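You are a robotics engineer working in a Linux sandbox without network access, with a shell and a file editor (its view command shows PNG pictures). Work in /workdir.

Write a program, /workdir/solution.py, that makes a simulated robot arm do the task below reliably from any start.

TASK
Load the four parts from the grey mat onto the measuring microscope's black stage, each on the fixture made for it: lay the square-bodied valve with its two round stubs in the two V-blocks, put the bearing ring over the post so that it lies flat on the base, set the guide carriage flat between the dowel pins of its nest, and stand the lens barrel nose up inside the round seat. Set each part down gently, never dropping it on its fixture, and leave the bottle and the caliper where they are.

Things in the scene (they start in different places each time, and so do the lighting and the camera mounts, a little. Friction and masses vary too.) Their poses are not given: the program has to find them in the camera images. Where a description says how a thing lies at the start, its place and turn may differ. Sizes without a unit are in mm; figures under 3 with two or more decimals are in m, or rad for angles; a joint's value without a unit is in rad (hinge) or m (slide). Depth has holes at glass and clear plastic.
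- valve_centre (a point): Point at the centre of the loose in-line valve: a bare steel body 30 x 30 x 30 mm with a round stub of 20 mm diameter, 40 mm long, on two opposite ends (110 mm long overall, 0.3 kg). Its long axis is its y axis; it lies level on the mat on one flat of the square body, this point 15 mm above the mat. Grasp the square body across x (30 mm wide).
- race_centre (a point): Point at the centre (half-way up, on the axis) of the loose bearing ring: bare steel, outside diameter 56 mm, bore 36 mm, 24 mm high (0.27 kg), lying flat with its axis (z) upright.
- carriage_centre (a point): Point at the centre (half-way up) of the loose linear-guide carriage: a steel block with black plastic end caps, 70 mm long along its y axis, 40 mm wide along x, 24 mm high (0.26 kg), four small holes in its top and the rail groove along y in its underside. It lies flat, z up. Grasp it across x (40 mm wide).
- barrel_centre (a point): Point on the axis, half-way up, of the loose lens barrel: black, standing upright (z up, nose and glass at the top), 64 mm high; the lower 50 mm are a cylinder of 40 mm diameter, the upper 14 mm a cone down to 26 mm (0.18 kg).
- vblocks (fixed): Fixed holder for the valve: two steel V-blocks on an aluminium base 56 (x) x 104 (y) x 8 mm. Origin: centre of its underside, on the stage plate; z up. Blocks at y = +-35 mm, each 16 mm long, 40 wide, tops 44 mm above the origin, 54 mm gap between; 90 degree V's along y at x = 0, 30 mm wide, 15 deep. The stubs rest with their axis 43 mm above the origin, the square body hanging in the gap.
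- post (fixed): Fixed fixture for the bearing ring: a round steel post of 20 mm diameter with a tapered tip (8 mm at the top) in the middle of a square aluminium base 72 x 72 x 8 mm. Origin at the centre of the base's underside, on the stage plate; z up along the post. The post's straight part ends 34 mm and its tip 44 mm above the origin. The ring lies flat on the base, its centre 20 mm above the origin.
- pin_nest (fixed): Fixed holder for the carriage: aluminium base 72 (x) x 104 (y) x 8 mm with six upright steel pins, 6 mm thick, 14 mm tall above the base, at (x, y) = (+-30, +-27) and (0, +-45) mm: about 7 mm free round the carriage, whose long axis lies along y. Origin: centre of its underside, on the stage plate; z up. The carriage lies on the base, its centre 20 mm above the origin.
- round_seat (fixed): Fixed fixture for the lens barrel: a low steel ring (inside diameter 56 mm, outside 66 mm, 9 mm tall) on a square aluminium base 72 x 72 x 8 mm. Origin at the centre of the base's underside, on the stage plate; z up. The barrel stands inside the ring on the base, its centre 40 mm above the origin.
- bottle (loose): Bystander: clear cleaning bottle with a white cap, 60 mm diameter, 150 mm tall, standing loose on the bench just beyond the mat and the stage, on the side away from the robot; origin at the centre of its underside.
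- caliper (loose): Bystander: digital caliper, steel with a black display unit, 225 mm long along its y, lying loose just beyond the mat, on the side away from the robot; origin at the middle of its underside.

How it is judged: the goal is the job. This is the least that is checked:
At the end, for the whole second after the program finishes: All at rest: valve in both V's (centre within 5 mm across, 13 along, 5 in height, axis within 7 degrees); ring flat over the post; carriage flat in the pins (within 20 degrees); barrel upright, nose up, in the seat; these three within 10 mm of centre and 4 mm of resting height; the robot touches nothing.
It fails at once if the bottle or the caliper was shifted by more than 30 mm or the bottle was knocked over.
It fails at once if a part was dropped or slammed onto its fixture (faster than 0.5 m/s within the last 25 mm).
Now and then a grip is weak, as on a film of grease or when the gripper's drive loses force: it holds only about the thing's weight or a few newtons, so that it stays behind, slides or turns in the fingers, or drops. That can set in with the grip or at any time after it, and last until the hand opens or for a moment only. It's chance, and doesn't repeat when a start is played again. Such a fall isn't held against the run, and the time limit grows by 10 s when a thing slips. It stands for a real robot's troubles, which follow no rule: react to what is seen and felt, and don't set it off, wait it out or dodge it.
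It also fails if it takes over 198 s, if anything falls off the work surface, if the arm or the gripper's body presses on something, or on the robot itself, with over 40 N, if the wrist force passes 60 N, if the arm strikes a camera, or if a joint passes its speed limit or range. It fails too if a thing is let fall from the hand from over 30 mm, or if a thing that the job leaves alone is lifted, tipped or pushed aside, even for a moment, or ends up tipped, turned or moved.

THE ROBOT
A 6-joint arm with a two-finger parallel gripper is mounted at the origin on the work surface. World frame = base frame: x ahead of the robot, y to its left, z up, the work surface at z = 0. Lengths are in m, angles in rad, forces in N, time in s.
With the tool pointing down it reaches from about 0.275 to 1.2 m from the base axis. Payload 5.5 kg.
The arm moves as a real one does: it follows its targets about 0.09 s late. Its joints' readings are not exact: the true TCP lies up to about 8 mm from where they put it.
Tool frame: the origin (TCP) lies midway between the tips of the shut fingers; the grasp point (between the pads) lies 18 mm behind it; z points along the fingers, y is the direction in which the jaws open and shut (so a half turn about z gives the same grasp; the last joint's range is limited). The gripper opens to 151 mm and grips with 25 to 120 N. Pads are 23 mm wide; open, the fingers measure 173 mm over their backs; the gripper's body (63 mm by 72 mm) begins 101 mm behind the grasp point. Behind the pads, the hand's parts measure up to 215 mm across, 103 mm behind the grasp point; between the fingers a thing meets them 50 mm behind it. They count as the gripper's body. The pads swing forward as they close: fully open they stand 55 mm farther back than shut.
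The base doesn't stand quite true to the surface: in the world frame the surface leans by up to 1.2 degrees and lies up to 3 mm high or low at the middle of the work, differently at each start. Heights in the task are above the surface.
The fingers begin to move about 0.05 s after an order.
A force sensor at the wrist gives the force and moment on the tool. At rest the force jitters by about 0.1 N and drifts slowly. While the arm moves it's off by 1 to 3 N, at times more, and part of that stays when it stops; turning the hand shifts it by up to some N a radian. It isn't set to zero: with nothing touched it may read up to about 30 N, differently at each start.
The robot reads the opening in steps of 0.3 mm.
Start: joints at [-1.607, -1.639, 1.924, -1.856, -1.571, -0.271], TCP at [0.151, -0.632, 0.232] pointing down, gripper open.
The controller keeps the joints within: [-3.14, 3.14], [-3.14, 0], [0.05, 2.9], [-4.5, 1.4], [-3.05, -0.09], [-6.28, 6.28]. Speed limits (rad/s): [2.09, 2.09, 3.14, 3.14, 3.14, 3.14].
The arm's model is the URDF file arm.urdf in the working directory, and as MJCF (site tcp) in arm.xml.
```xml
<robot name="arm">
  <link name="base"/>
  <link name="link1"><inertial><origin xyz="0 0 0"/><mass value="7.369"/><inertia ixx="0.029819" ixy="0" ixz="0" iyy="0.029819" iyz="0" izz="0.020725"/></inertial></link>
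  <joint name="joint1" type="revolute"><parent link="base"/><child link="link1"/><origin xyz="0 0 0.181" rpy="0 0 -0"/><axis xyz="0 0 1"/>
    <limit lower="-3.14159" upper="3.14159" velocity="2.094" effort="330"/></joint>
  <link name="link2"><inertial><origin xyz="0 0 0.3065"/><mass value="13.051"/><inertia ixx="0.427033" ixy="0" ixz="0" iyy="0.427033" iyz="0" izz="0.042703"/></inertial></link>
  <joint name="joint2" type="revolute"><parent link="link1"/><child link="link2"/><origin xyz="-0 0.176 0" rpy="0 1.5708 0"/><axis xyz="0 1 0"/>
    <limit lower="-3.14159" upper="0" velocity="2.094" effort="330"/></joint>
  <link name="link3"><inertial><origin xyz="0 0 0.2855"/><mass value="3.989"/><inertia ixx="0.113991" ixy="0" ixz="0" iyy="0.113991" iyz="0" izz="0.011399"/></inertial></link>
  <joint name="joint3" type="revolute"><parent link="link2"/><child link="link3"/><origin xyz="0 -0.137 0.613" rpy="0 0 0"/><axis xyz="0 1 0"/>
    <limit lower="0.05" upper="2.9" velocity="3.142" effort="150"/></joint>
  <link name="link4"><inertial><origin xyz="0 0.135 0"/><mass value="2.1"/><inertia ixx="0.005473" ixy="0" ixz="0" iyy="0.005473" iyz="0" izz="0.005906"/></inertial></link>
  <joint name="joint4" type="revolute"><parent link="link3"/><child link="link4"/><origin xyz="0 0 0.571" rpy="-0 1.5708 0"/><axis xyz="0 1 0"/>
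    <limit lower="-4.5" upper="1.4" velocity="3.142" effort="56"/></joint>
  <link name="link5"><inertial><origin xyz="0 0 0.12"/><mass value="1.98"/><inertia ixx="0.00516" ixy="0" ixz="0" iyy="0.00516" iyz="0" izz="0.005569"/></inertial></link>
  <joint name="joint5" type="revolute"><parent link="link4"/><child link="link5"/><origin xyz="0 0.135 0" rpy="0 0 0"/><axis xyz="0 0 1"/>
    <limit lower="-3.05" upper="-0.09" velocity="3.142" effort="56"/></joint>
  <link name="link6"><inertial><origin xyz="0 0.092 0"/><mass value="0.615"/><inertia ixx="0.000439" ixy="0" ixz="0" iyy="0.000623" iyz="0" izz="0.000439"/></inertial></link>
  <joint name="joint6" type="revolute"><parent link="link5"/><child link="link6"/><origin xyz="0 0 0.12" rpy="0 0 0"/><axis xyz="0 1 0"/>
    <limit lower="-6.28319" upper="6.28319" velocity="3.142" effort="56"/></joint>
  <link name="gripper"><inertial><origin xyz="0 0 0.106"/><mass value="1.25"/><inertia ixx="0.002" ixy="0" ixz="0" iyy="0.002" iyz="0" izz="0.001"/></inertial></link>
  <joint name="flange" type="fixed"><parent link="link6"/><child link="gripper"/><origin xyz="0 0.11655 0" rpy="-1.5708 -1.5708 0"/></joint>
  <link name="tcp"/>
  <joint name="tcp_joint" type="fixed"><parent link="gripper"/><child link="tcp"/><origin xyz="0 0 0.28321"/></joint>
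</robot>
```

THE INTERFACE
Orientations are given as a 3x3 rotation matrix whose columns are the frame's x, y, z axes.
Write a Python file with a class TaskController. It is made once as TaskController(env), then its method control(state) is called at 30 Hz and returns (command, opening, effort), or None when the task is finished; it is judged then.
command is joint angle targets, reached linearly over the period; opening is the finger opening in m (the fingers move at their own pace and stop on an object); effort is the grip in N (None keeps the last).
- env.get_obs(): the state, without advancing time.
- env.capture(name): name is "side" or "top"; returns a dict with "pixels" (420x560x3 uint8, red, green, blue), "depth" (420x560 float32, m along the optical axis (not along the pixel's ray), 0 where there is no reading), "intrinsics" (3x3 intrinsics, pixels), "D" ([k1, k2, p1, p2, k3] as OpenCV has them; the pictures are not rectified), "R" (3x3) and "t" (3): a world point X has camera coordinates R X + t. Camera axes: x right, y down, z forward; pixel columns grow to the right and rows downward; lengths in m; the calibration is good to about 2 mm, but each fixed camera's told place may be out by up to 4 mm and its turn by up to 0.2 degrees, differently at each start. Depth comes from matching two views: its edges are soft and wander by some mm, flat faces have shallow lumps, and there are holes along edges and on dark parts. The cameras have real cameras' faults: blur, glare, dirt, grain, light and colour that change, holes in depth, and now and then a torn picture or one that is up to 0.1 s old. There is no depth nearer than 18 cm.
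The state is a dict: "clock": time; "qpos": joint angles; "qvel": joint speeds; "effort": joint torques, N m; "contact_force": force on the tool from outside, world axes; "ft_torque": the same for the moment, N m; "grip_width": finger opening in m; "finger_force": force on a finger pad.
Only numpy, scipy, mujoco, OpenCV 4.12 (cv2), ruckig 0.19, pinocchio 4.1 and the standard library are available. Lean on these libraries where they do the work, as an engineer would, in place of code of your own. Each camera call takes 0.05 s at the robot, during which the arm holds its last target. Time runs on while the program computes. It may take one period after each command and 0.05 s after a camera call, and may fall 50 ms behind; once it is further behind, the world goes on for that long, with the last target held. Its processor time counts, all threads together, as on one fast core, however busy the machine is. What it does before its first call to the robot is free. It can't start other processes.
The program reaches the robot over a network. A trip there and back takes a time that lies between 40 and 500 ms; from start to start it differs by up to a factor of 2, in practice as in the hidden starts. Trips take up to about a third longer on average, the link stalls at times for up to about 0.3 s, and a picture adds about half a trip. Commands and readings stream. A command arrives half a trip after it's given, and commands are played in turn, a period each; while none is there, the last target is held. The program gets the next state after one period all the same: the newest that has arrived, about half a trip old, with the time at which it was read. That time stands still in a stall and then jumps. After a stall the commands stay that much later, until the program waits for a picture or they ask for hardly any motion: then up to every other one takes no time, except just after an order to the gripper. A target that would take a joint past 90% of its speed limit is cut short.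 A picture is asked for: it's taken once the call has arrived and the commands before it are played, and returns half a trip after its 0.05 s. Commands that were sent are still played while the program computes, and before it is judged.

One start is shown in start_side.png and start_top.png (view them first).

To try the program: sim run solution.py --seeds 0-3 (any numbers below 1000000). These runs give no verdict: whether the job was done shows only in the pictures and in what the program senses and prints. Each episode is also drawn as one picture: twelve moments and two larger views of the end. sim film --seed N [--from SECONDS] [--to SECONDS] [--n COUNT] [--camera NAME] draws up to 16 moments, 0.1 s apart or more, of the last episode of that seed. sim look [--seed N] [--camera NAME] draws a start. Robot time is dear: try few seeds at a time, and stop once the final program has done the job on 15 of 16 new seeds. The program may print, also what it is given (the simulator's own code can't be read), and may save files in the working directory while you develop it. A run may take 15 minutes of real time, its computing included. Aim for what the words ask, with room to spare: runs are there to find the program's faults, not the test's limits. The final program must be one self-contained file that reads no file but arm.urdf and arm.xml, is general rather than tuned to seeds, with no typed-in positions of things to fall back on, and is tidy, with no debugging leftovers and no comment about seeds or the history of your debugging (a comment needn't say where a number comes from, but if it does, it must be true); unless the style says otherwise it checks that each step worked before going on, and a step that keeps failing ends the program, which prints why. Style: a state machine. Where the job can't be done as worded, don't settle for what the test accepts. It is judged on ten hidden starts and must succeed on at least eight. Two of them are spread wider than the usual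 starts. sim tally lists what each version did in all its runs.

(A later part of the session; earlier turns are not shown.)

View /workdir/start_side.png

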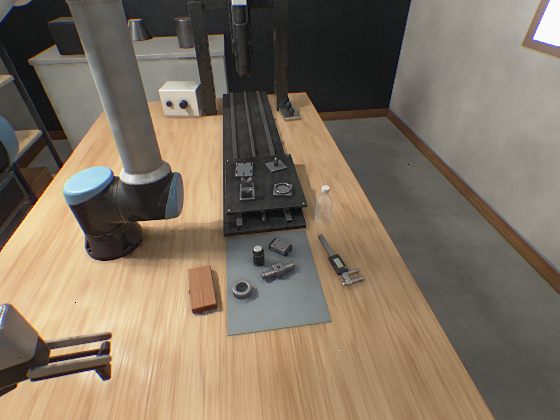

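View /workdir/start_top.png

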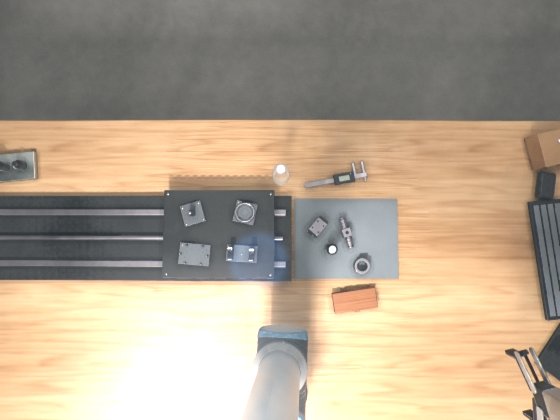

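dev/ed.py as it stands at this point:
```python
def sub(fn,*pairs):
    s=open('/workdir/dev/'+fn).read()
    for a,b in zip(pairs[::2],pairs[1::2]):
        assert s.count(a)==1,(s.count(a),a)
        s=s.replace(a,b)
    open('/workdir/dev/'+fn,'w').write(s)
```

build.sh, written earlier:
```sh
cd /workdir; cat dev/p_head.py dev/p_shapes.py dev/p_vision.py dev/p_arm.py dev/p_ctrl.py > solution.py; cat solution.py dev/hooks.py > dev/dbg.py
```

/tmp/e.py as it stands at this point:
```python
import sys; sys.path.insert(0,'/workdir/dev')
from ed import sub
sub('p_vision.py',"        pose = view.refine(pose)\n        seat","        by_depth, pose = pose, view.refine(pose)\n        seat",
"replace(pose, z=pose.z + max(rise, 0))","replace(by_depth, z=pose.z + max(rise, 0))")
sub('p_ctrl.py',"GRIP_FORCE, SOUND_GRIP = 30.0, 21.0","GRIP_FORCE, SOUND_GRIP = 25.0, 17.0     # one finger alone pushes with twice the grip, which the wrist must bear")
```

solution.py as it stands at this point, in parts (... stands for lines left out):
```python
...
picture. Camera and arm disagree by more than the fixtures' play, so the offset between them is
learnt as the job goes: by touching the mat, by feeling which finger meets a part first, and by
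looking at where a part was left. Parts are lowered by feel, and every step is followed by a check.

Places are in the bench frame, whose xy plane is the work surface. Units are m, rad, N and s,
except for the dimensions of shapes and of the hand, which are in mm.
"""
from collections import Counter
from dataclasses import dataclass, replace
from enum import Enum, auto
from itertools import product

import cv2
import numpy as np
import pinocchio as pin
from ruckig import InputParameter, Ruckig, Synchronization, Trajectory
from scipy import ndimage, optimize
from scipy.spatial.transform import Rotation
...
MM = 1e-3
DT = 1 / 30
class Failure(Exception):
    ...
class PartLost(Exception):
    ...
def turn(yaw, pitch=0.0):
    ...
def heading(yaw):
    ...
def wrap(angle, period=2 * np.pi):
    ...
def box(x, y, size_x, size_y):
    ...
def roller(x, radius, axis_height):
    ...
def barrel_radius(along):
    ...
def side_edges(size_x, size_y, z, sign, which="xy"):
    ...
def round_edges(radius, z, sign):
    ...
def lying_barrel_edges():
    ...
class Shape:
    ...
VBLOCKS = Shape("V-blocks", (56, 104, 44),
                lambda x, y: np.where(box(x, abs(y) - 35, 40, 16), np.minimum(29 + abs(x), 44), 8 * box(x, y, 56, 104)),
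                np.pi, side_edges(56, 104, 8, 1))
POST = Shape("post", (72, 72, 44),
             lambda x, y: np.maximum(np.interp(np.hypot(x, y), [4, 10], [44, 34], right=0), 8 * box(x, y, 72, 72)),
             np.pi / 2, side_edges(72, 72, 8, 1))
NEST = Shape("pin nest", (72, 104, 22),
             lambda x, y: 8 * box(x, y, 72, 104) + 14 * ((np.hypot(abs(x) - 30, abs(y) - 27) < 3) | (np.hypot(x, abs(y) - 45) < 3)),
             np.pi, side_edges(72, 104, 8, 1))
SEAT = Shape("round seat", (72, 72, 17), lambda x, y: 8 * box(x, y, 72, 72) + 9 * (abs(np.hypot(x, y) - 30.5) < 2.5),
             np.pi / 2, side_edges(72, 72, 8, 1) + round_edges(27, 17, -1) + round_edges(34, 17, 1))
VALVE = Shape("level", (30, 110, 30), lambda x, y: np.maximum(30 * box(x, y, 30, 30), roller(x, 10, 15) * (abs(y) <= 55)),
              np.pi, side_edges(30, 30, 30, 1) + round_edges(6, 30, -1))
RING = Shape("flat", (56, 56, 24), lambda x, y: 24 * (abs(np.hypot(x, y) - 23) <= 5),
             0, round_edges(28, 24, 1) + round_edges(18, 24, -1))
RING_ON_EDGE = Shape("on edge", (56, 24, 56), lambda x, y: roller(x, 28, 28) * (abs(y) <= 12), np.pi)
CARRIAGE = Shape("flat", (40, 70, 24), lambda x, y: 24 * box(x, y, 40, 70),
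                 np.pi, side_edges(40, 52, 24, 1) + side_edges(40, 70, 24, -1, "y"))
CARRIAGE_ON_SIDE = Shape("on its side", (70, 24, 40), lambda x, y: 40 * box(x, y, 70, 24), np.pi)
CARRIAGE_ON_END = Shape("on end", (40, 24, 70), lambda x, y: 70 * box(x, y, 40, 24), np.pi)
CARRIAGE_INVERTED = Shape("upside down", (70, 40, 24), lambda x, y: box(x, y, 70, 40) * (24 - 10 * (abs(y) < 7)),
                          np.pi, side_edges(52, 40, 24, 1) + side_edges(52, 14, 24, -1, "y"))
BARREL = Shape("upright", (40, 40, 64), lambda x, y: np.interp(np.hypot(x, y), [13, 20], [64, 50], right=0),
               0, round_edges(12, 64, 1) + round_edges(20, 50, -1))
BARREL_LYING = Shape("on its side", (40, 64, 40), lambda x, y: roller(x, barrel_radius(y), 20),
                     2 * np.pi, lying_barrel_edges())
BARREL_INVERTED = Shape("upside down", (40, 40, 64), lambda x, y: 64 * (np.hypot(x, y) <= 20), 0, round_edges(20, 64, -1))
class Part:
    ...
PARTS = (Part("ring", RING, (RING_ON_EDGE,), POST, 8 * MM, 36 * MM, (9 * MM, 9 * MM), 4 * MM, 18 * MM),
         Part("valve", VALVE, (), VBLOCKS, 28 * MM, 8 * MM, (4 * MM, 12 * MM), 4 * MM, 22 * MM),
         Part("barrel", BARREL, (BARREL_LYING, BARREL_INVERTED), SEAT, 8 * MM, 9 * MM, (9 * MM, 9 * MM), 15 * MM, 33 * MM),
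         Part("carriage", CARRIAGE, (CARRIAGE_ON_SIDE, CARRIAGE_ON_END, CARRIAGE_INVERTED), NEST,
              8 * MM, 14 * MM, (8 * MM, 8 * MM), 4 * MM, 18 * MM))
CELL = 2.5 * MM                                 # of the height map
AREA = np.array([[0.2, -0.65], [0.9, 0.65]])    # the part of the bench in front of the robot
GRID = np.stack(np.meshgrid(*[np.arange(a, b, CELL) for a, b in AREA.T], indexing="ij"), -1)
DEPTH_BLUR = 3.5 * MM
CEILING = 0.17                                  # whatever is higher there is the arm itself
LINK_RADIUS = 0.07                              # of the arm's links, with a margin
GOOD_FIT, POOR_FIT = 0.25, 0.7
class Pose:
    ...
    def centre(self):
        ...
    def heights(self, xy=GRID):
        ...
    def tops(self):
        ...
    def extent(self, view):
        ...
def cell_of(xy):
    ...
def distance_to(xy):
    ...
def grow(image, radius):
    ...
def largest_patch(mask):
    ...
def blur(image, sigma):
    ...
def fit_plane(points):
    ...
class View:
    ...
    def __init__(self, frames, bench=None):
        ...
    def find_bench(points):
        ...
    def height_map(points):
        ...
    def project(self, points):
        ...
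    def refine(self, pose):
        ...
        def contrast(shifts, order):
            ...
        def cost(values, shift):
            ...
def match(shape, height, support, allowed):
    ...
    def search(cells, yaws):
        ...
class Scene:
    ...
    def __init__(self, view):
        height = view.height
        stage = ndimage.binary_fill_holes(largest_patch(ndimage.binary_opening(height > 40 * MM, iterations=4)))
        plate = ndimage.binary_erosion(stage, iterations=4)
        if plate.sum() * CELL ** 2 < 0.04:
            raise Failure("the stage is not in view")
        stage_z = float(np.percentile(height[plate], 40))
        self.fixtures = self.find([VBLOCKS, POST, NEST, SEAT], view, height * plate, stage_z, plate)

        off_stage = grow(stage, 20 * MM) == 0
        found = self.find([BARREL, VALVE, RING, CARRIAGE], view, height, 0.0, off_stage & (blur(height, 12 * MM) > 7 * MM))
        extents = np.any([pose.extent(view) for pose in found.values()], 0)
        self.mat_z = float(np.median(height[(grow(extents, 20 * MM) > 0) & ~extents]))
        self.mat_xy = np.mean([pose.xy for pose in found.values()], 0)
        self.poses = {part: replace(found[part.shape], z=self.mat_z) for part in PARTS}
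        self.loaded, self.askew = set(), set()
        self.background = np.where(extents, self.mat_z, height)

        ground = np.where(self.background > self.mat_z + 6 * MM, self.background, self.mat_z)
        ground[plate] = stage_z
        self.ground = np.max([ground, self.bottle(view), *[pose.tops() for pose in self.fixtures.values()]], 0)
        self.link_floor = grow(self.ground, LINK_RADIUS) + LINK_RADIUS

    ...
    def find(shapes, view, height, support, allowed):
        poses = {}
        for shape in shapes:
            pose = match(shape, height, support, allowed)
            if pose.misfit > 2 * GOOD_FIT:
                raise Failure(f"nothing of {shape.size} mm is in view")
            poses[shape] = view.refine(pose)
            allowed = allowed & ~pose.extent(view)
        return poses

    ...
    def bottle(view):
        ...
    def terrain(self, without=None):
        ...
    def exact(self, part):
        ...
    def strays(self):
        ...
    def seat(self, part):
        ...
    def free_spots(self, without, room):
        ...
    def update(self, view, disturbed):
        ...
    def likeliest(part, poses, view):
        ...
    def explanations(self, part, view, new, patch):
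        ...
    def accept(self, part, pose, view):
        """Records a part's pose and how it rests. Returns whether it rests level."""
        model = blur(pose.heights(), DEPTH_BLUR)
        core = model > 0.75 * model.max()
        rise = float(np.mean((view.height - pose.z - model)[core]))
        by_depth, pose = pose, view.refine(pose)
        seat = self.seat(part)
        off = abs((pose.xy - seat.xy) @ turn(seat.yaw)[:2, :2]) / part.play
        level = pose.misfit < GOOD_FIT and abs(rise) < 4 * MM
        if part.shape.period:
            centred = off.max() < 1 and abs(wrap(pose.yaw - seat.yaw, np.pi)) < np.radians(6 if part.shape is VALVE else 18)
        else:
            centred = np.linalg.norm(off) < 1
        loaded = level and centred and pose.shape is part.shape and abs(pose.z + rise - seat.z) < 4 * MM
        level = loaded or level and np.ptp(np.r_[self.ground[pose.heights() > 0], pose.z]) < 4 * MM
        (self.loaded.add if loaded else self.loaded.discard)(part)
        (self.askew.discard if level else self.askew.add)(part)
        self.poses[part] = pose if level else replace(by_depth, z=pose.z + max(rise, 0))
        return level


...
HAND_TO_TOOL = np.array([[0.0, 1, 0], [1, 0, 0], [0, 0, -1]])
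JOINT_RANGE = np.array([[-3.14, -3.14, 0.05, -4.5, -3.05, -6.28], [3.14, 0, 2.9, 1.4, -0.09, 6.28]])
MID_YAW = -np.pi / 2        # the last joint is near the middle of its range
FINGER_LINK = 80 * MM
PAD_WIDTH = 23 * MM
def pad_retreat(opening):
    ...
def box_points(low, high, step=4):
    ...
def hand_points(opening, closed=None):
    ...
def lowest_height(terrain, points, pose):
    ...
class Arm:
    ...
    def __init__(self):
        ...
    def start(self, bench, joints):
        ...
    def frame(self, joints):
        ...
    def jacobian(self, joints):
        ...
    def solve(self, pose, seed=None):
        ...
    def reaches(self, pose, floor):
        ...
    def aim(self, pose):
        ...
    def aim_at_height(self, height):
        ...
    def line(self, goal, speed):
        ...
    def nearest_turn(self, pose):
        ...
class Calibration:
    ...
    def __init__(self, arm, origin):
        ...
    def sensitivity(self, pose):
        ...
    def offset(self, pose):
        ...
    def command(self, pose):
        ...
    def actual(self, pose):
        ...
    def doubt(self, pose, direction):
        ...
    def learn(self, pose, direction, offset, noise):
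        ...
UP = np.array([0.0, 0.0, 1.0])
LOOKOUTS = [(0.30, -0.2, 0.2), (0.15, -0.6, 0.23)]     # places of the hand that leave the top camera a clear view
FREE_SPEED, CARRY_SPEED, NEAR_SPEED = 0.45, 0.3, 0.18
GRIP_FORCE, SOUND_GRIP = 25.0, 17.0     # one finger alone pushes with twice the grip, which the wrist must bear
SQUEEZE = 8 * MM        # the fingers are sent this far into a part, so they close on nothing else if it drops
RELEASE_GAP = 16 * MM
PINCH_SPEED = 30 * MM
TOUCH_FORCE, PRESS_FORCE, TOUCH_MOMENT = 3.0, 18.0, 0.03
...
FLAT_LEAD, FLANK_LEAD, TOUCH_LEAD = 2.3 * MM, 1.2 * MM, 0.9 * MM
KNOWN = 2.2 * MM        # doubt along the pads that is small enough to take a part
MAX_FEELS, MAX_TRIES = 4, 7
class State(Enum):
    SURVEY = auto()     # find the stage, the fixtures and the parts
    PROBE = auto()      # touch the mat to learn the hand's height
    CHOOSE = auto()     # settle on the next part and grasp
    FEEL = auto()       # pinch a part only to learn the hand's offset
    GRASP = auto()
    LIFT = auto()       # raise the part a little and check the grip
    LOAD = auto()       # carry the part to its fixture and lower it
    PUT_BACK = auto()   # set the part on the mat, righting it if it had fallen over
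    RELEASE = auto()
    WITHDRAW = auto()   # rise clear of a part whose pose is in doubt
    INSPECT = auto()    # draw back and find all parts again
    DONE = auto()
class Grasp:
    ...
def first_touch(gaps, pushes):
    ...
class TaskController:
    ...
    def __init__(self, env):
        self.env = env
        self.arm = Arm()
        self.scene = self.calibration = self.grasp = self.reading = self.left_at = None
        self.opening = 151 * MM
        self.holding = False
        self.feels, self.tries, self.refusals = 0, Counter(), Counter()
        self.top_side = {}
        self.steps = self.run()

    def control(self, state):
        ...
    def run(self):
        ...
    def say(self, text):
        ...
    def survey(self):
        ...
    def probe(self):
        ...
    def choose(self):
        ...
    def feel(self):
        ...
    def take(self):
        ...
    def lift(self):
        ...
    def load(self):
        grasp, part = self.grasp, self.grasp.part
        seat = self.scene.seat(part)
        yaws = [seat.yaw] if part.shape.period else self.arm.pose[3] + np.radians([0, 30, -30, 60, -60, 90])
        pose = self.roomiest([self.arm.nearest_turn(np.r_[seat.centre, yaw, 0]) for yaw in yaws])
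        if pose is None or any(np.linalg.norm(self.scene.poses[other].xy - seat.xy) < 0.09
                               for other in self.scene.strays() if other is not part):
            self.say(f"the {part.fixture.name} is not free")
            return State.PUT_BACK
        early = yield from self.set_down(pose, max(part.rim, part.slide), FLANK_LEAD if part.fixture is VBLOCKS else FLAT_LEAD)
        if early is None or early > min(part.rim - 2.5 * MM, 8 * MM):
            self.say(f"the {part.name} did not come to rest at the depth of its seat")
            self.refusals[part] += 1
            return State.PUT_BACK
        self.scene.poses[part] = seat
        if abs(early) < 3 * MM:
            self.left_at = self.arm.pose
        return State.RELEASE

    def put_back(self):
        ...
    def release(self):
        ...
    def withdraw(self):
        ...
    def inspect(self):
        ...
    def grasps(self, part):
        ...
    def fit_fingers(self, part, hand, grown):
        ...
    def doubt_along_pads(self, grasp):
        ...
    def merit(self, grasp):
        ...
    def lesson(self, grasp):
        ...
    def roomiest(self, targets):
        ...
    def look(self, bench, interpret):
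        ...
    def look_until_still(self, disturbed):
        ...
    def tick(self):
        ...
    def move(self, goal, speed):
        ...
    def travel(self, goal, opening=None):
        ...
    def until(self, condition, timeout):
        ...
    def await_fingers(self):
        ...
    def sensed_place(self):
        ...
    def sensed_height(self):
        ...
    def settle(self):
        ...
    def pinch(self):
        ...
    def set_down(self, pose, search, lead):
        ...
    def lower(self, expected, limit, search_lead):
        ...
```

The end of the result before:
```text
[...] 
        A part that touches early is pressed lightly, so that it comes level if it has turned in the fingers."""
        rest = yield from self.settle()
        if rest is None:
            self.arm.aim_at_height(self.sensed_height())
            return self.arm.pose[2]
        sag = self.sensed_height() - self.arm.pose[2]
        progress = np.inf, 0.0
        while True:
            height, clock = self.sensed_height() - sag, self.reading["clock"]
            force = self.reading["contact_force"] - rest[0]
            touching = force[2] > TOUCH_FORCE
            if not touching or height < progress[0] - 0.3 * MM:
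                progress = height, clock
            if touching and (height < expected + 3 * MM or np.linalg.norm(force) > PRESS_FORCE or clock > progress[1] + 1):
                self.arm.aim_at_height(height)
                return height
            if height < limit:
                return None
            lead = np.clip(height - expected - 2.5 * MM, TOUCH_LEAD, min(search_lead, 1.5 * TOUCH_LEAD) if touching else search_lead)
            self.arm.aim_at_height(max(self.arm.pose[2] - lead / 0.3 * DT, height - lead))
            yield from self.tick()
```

```bash
cd /workdir; awk 'length>120{print FILENAME":"FNR": "$0}' dev/p_*.py
```

```text
dev/p_ctrl.py:127:         waiting = sorted((part for part in PARTS if part not in self.scene.loaded), key=lambda part: self.refusals[part])
dev/p_ctrl.py:143:         self.grasp = max((grasp for part in options if self.scene.exact(part) for grasp in options[part]), key=self.lesson)
dev/p_ctrl.py:187:         early = yield from self.set_down(pose, max(part.rim, part.slide), FLANK_LEAD if part.fixture is VBLOCKS else FLAT_LEAD)
dev/p_ctrl.py:211:         self.scene.poses[part] = Pose(part.shape, (pose[:3] + turn(*pose[3:]) @ grasp.held)[:2], self.scene.mat_z, pose[3])
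dev/p_ctrl.py:292:                         best[raised] = Grasp(part, hand + [0, 0, raised, 0, 0], width, opening, room, -np.sign(hand[4]) * np.pi / 2)
dev/p_ctrl.py:306:         return self.calibration.doubt(grasp.pose, heading(grasp.pose[3])) + 0.3 * min(grasp.room, 5 * MM) + min(grasp.room, 0) - risk
dev/p_ctrl.py:315:                 if lowest_height(heights, points, pose) < pose[2] - MM and self.arm.reaches(pose, self.scene.link_floor):
dev/p_ctrl.py:429:             self.calibration.learn(self.arm.pose, across, across @ (pose.centre - self.arm.pose[:3]) - aside, MM + doubt)
dev/p_ctrl.py:457:             if touching and (height < expected + 3 * MM or np.linalg.norm(force) > PRESS_FORCE or clock > progress[1] + 1):
dev/p_ctrl.py:462:             lead = np.clip(height - expected - 2.5 * MM, TOUCH_LEAD, min(search_lead, 1.5 * TOUCH_LEAD) if touching else search_lead)
dev/p_shapes.py:23:             rows += [(s * size_x / 2, y, z, -s * sign, 0) for y in np.linspace(3 - size_y / 2, size_y / 2 - 3, size_y // 4)]
dev/p_shapes.py:25:             rows += [(x, s * size_y / 2, z, 0, -s * sign) for x in np.linspace(3 - size_x / 2, size_x / 2 - 3, size_x // 4)]
dev/p_shapes.py:37:     return sides + [(x, y, 24, 0, np.sign(y)) for y in (-32, 32) for x in np.linspace(-0.85, 0.85, 7) * barrel_radius(y)]
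dev/p_shapes.py:58:              lambda x, y: 8 * box(x, y, 72, 104) + 14 * ((np.hypot(abs(x) - 30, abs(y) - 27) < 3) | (np.hypot(x, abs(y) - 45) < 3)),
dev/p_shapes.py:63: VALVE = Shape("level", (30, 110, 30), lambda x, y: np.maximum(30 * box(x, y, 30, 30), roller(x, 10, 15) * (abs(y) <= 55)),
dev/p_shapes.py:78: BARREL_INVERTED = Shape("upside down", (40, 40, 64), lambda x, y: 64 * (np.hypot(x, y) <= 20), 0, round_edges(20, 64, -1))
dev/p_shapes.py:97:          Part("barrel", BARREL, (BARREL_LYING, BARREL_INVERTED), SEAT, 8 * MM, 9 * MM, (9 * MM, 9 * MM), 15 * MM, 33 * MM),
dev/p_vision.py:155:         return replace(pose, xy=pose.xy + best.x[:2] * MM, yaw=pose.yaw + np.radians(best.x[2]) * bool(pose.shape.period),
dev/p_vision.py:204:         found = self.find([BARREL, VALVE, RING, CARRIAGE], view, height, 0.0, off_stage & (blur(height, 12 * MM) > 7 * MM))
dev/p_vision.py:268:             if part is not disturbed and last.shape is part.shape and pose.misfit < GOOD_FIT and self.accept(part, pose, view):
dev/p_vision.py:291:         return min(alike, key=lambda pose: pose.misfit - 0.25 * view.refine(pose).contrast - 0.04 * (pose.shape is part.shape))
dev/p_vision.py:318:             centred = off.max() < 1 and abs(wrap(pose.yaw - seat.yaw, np.pi)) < np.radians(6 if part.shape is VALVE else 18)
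```

```bash
cd /workdir; cat > /tmp/e.py <<'E'
import sys; sys.path.insert(0,'/workdir/dev')
from ed import sub
sub('p_ctrl.py',
"key=lambda part: self.refusals[part])","key=self.refusals.get)",
"self.feels, self.tries, self.refusals = 0, Counter(), Counter()\n        self.top_side = {}",
"self.feels = 0\n        self.tries, self.refusals = dict.fromkeys(PARTS, 0), dict.fromkeys(PARTS, 0)\n        self.top_side = {}      # where a part's top faces while it is being rolled over, if that is known",
"self.scene = self.calibration = self.grasp = self.reading = self.left_at = None",
"self.scene = self.calibration = self.grasp = self.reading = None\n        self.left_at = None     # the hand's pose when it let go of a part at the right depth in its fixture",
"        self.grasp = max((grasp for part in options if self.scene.exact(part) for grasp in options[part]), key=self.lesson)",
"        telling = [grasp for part in options if self.scene.exact(part) for grasp in options[part]]\n        self.grasp = max(telling, key=self.lesson)",
"        early = yield from self.set_down(pose, max(part.rim, part.slide), FLANK_LEAD if part.fixture is VBLOCKS else FLAT_LEAD)",
"        lead = FLANK_LEAD if part.fixture is VBLOCKS else FLAT_LEAD\n        early = yield from self.set_down(pose, max(part.rim, part.slide), lead)",
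"        self.scene.poses[part] = Pose(part.shape, (pose[:3] + turn(*pose[3:]) @ grasp.held)[:2],",
"        centre = pose[:3] + turn(*pose[3:]) @ grasp.held\n        self.scene.poses[part] = Pose(part.shape, centre[:2],",
"opening, room, -np.sign(hand[4]) * np.pi / 2)","opening, room, tilt)",
"        best = {}\n","        tilt, best = -np.sign(hand[4]) * np.pi / 2, {}\n",
"        return self.calibration.doubt(grasp.pose, heading(grasp.pose[3])) + 0.3 * min(grasp.room, 5 * MM) + min(grasp.room, 0) - risk",
"        gain = self.calibration.doubt(grasp.pose, heading(grasp.pose[3]))\n        return gain + 0.3 * min(grasp.room, 5 * MM) + min(grasp.room, 0) - risk",
"                if lowest_height(heights, points, pose) < pose[2] - MM and self","                clear = lowest_height(heights, points, pose) < pose[2] - MM\n                if clear and self",
"            self.calibration.learn(self.arm.pose, across, across @ (pose.centre - self.arm.pose[:3]) - aside, MM + doubt)",
"            offset = across @ (pose.centre - self.arm.pose[:3]) - aside\n            self.calibration.learn(self.arm.pose, across, offset, MM + doubt)",
"            if touching and (height < expected + 3 * MM or np.linalg.norm(force) > PRESS_FORCE or clock > progress[1] + 1):",
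"            stuck = np.linalg.norm(force) > PRESS_FORCE or clock > progress[1] + 1\n            if touching and (height < expected + 3 * MM or stuck):",
"            lead = np.clip(height - expected - 2.5 * MM, TOUCH_LEAD, min(search_lead, 1.5 * TOUCH_LEAD) if touching else search_lead)",
"            most = min(search_lead, 1.5 * TOUCH_LEAD) if touching else search_lead\n            lead = np.clip(height - expected - 2.5 * MM, TOUCH_LEAD, most)",
'the {part.fixture.name} is not free"','the {part.name}\'s fixture is not free"')
sub('p_head.py',"from collections import Counter\n","")
sub('p_shapes.py',
"    rows = []\n","    xs, ys = [np.linspace(3 - size / 2, size / 2 - 3, size // 4) for size in (size_x, size_y)]\n    rows = []\n",
"for y in np.linspace(3 - size_y / 2, size_y / 2 - 3, size_y // 4)]","for y in ys]",
"for x in np.linspace(3 - size_x / 2, size_x / 2 - 3, size_x // 4)]","for x in xs]",
"    return sides + [(x, y, 24, 0, np.sign(y)) for y in (-32, 32) for x in np.linspace(-0.85, 0.85, 7) * barrel_radius(y)]",
"    ends = [(x, y, 24, 0, np.sign(y)) for y in (-32, 32) for x in np.linspace(-0.85, 0.85, 7) * barrel_radius(y)]\n    return sides + ends",
"8 * box(x, y, 72, 104) + 14 * ((np.hypot(abs(x) - 30, abs(y) - 27) < 3) | (np.hypot(x, abs(y) - 45) < 3)),",
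"8 * box(x, y, 72, 104)\n             + 14 * ((np.hypot(abs(x) - 30, abs(y) - 27) < 3) | (np.hypot(x, abs(y) - 45) < 3)),",
'(30, 110, 30), lambda','(30, 110, 30),\n              lambda',
"<= 20), 0, round","<= 20),\n                        0, round",
"BARREL_INVERTED), SEAT, 8","BARREL_INVERTED), SEAT,\n              8")
sub('p_vision.py',
'''        return replace(pose, xy=pose.xy + best.x[:2] * MM, yaw=pose.yaw + np.radians(best.x[2]) * bool(pose.shape.period),
                       contrast=-best.fun)''','''        yaw = pose.yaw + np.radians(best.x[2]) * bool(pose.shape.period)
        return replace(pose, xy=pose.xy + best.x[:2] * MM, yaw=yaw, contrast=-best.fun)''',
'''        off_stage = grow(stage, 20 * MM) == 0
        found = self.find([BARREL, VALVE, RING, CARRIAGE], view, height, 0.0, off_stage & (blur(height, 12 * MM) > 7 * MM))''',
'''        bumps = (grow(stage, 20 * MM) == 0) & (blur(height, 12 * MM) > 7 * MM)
        found = self.find([BARREL, VALVE, RING, CARRIAGE], view, height, 0.0, bumps)''',
"            if part is not disturbed and last.shape is part.shape and pose.misfit < GOOD_FIT and self",
"            as_expected = part is not disturbed and last.shape is part.shape and pose.misfit < GOOD_FIT\n            if as_expected and self",
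"        return min(alike, key=lambda pose: pose.misfit - 0.25 * view.refine(pose).contrast - 0.04 * (pose.shape is part.shape))",
"        scores = [pose.misfit - 0.25 * view.refine(pose).contrast - 0.04 * (pose.shape is part.shape) for pose in alike]\n        return alike[np.argmin(scores)]",
"            centred = off.max() < 1 and abs(wrap(pose.yaw - seat.yaw, np.pi)) < np.radians(6 if part.shape is VALVE else 18)",
"            twist = abs(wrap(pose.yaw - seat.yaw, np.pi))\n            centred = off.max() < 1 and twist < np.radians(6 if part.shape is VALVE else 18)",
'''        (self.loaded.add if loaded else self.loaded.discard)(part)
        (self.askew.discard if level else self.askew.add)(part)
''','''        self.loaded = self.loaded | {part} if loaded else self.loaded - {part}
        self.askew = self.askew - {part} if level else self.askew | {part}
''',
'f"nothing of {shape.size} mm is in view"','f"no thing of {shape.size} mm ({shape.name}) is in view"')
E
python3 /tmp/e.py; sh dev/build.sh; awk 'length>120' solution.py; md5sum solution.py; sim run solution.py --seeds 100-103
```

```text
7fa397c1b3d62e993b4e165e92ac88b0  solution.py
seed 100: ran (104.64 s, 1.49 s of it while the program computed)
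  peaks (forces smoothed over 0.04 s; joint_speed as a share of its limit): {'wrist_N': 23.22, 'joint_speed': 0.7}
  printed:
    [ 41.0 s] the ring is on the post, 2.3 mm off centre
    [ 63.1 s] the valve is on the V-blocks, 1.0 mm off centre
    [ 83.6 s] the barrel is on the round seat, 0.3 mm off centre
    [101.6 s] the carriage is on the pin nest, 1.9 mm off centre
    [101.6 s] all four parts are on their fixtures
seed 101: ran (99.55 s, 1.85 s of it while the program computed)
  peaks (forces smoothed over 0.04 s; joint_speed as a share of its limit): {'wrist_N': 22.98, 'joint_speed': 0.7}
  printed:
    [ 33.5 s] the ring is on the post, 1.1 mm off centre
    [ 51.2 s] the valve is on the V-blocks, 0.4 mm off centre
    [ 69.0 s] the barrel is on the round seat, 1.3 mm off centre
    [ 74.7 s] the grip on the carriage is weak
    [ 80.7 s] the carriage lies flat at [ 0.514 -0.192  0.015]
    [ 97.0 s] the carriage is on the pin nest, 0.4 mm off centre
    [ 97.0 s] all four parts are on their fixtures
seed 102: ran (122.15 s, 2.28 s of it while the program computed)
  peaks (forces smoothed over 0.04 s; joint_speed as a share of its limit): {'wrist_N': 30.37, 'joint_speed': 0.7}
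  printed:
    [ 26.7 s] the ring slipped from the fingers in LOAD
    [ 28.6 s] the ring lies flat at [ 0.61  -0.21   0.015]
    [ 35.8 s] the ring slipped from the fingers in LOAD
    [ 37.7 s] the ring lies flat at [ 0.616 -0.219  0.015]
    [ 57.8 s] the ring is on the post, 1.7 mm off centre
    [ 80.7 s] the valve is on the V-blocks, 2.0 mm off centre
    [102.4 s] the barrel is on the round seat, 1.4 mm off centre
    [119.2 s] the carriage is on the pin nest, 0.9 mm off centre
    [119.2 s] all four parts are on their fixtures
seed 103: ran (105.9 s, 2.08 s of it while the program computed)
  peaks (forces smoothed over 0.04 s; joint_speed as a share of its limit): {'wrist_N': 34.33, 'joint_speed': 0.7}
  printed:
    [ 45.2 s] the ring is on the post, 1.8 mm off centre
    [ 64.1 s] the barrel is on the round seat, 2.1 mm off centre
    [ 85.0 s] the valve is on the V-blocks, 1.7 mm off centre
    [103.1 s] the carriage is on the pin nest, 2.0 mm off centre
    [103.1 s] all four parts are on their fixtures
seed 100 drawn, picture: /workdir/pics/film_31_100.png
seed 101 drawn, picture: /workdir/pics/film_31_101.png
seed 102 drawn, picture: /workdir/pics/film_31_102.png
seed 103 drawn, picture: /workdir/pics/film_31_103.png
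4 run
```

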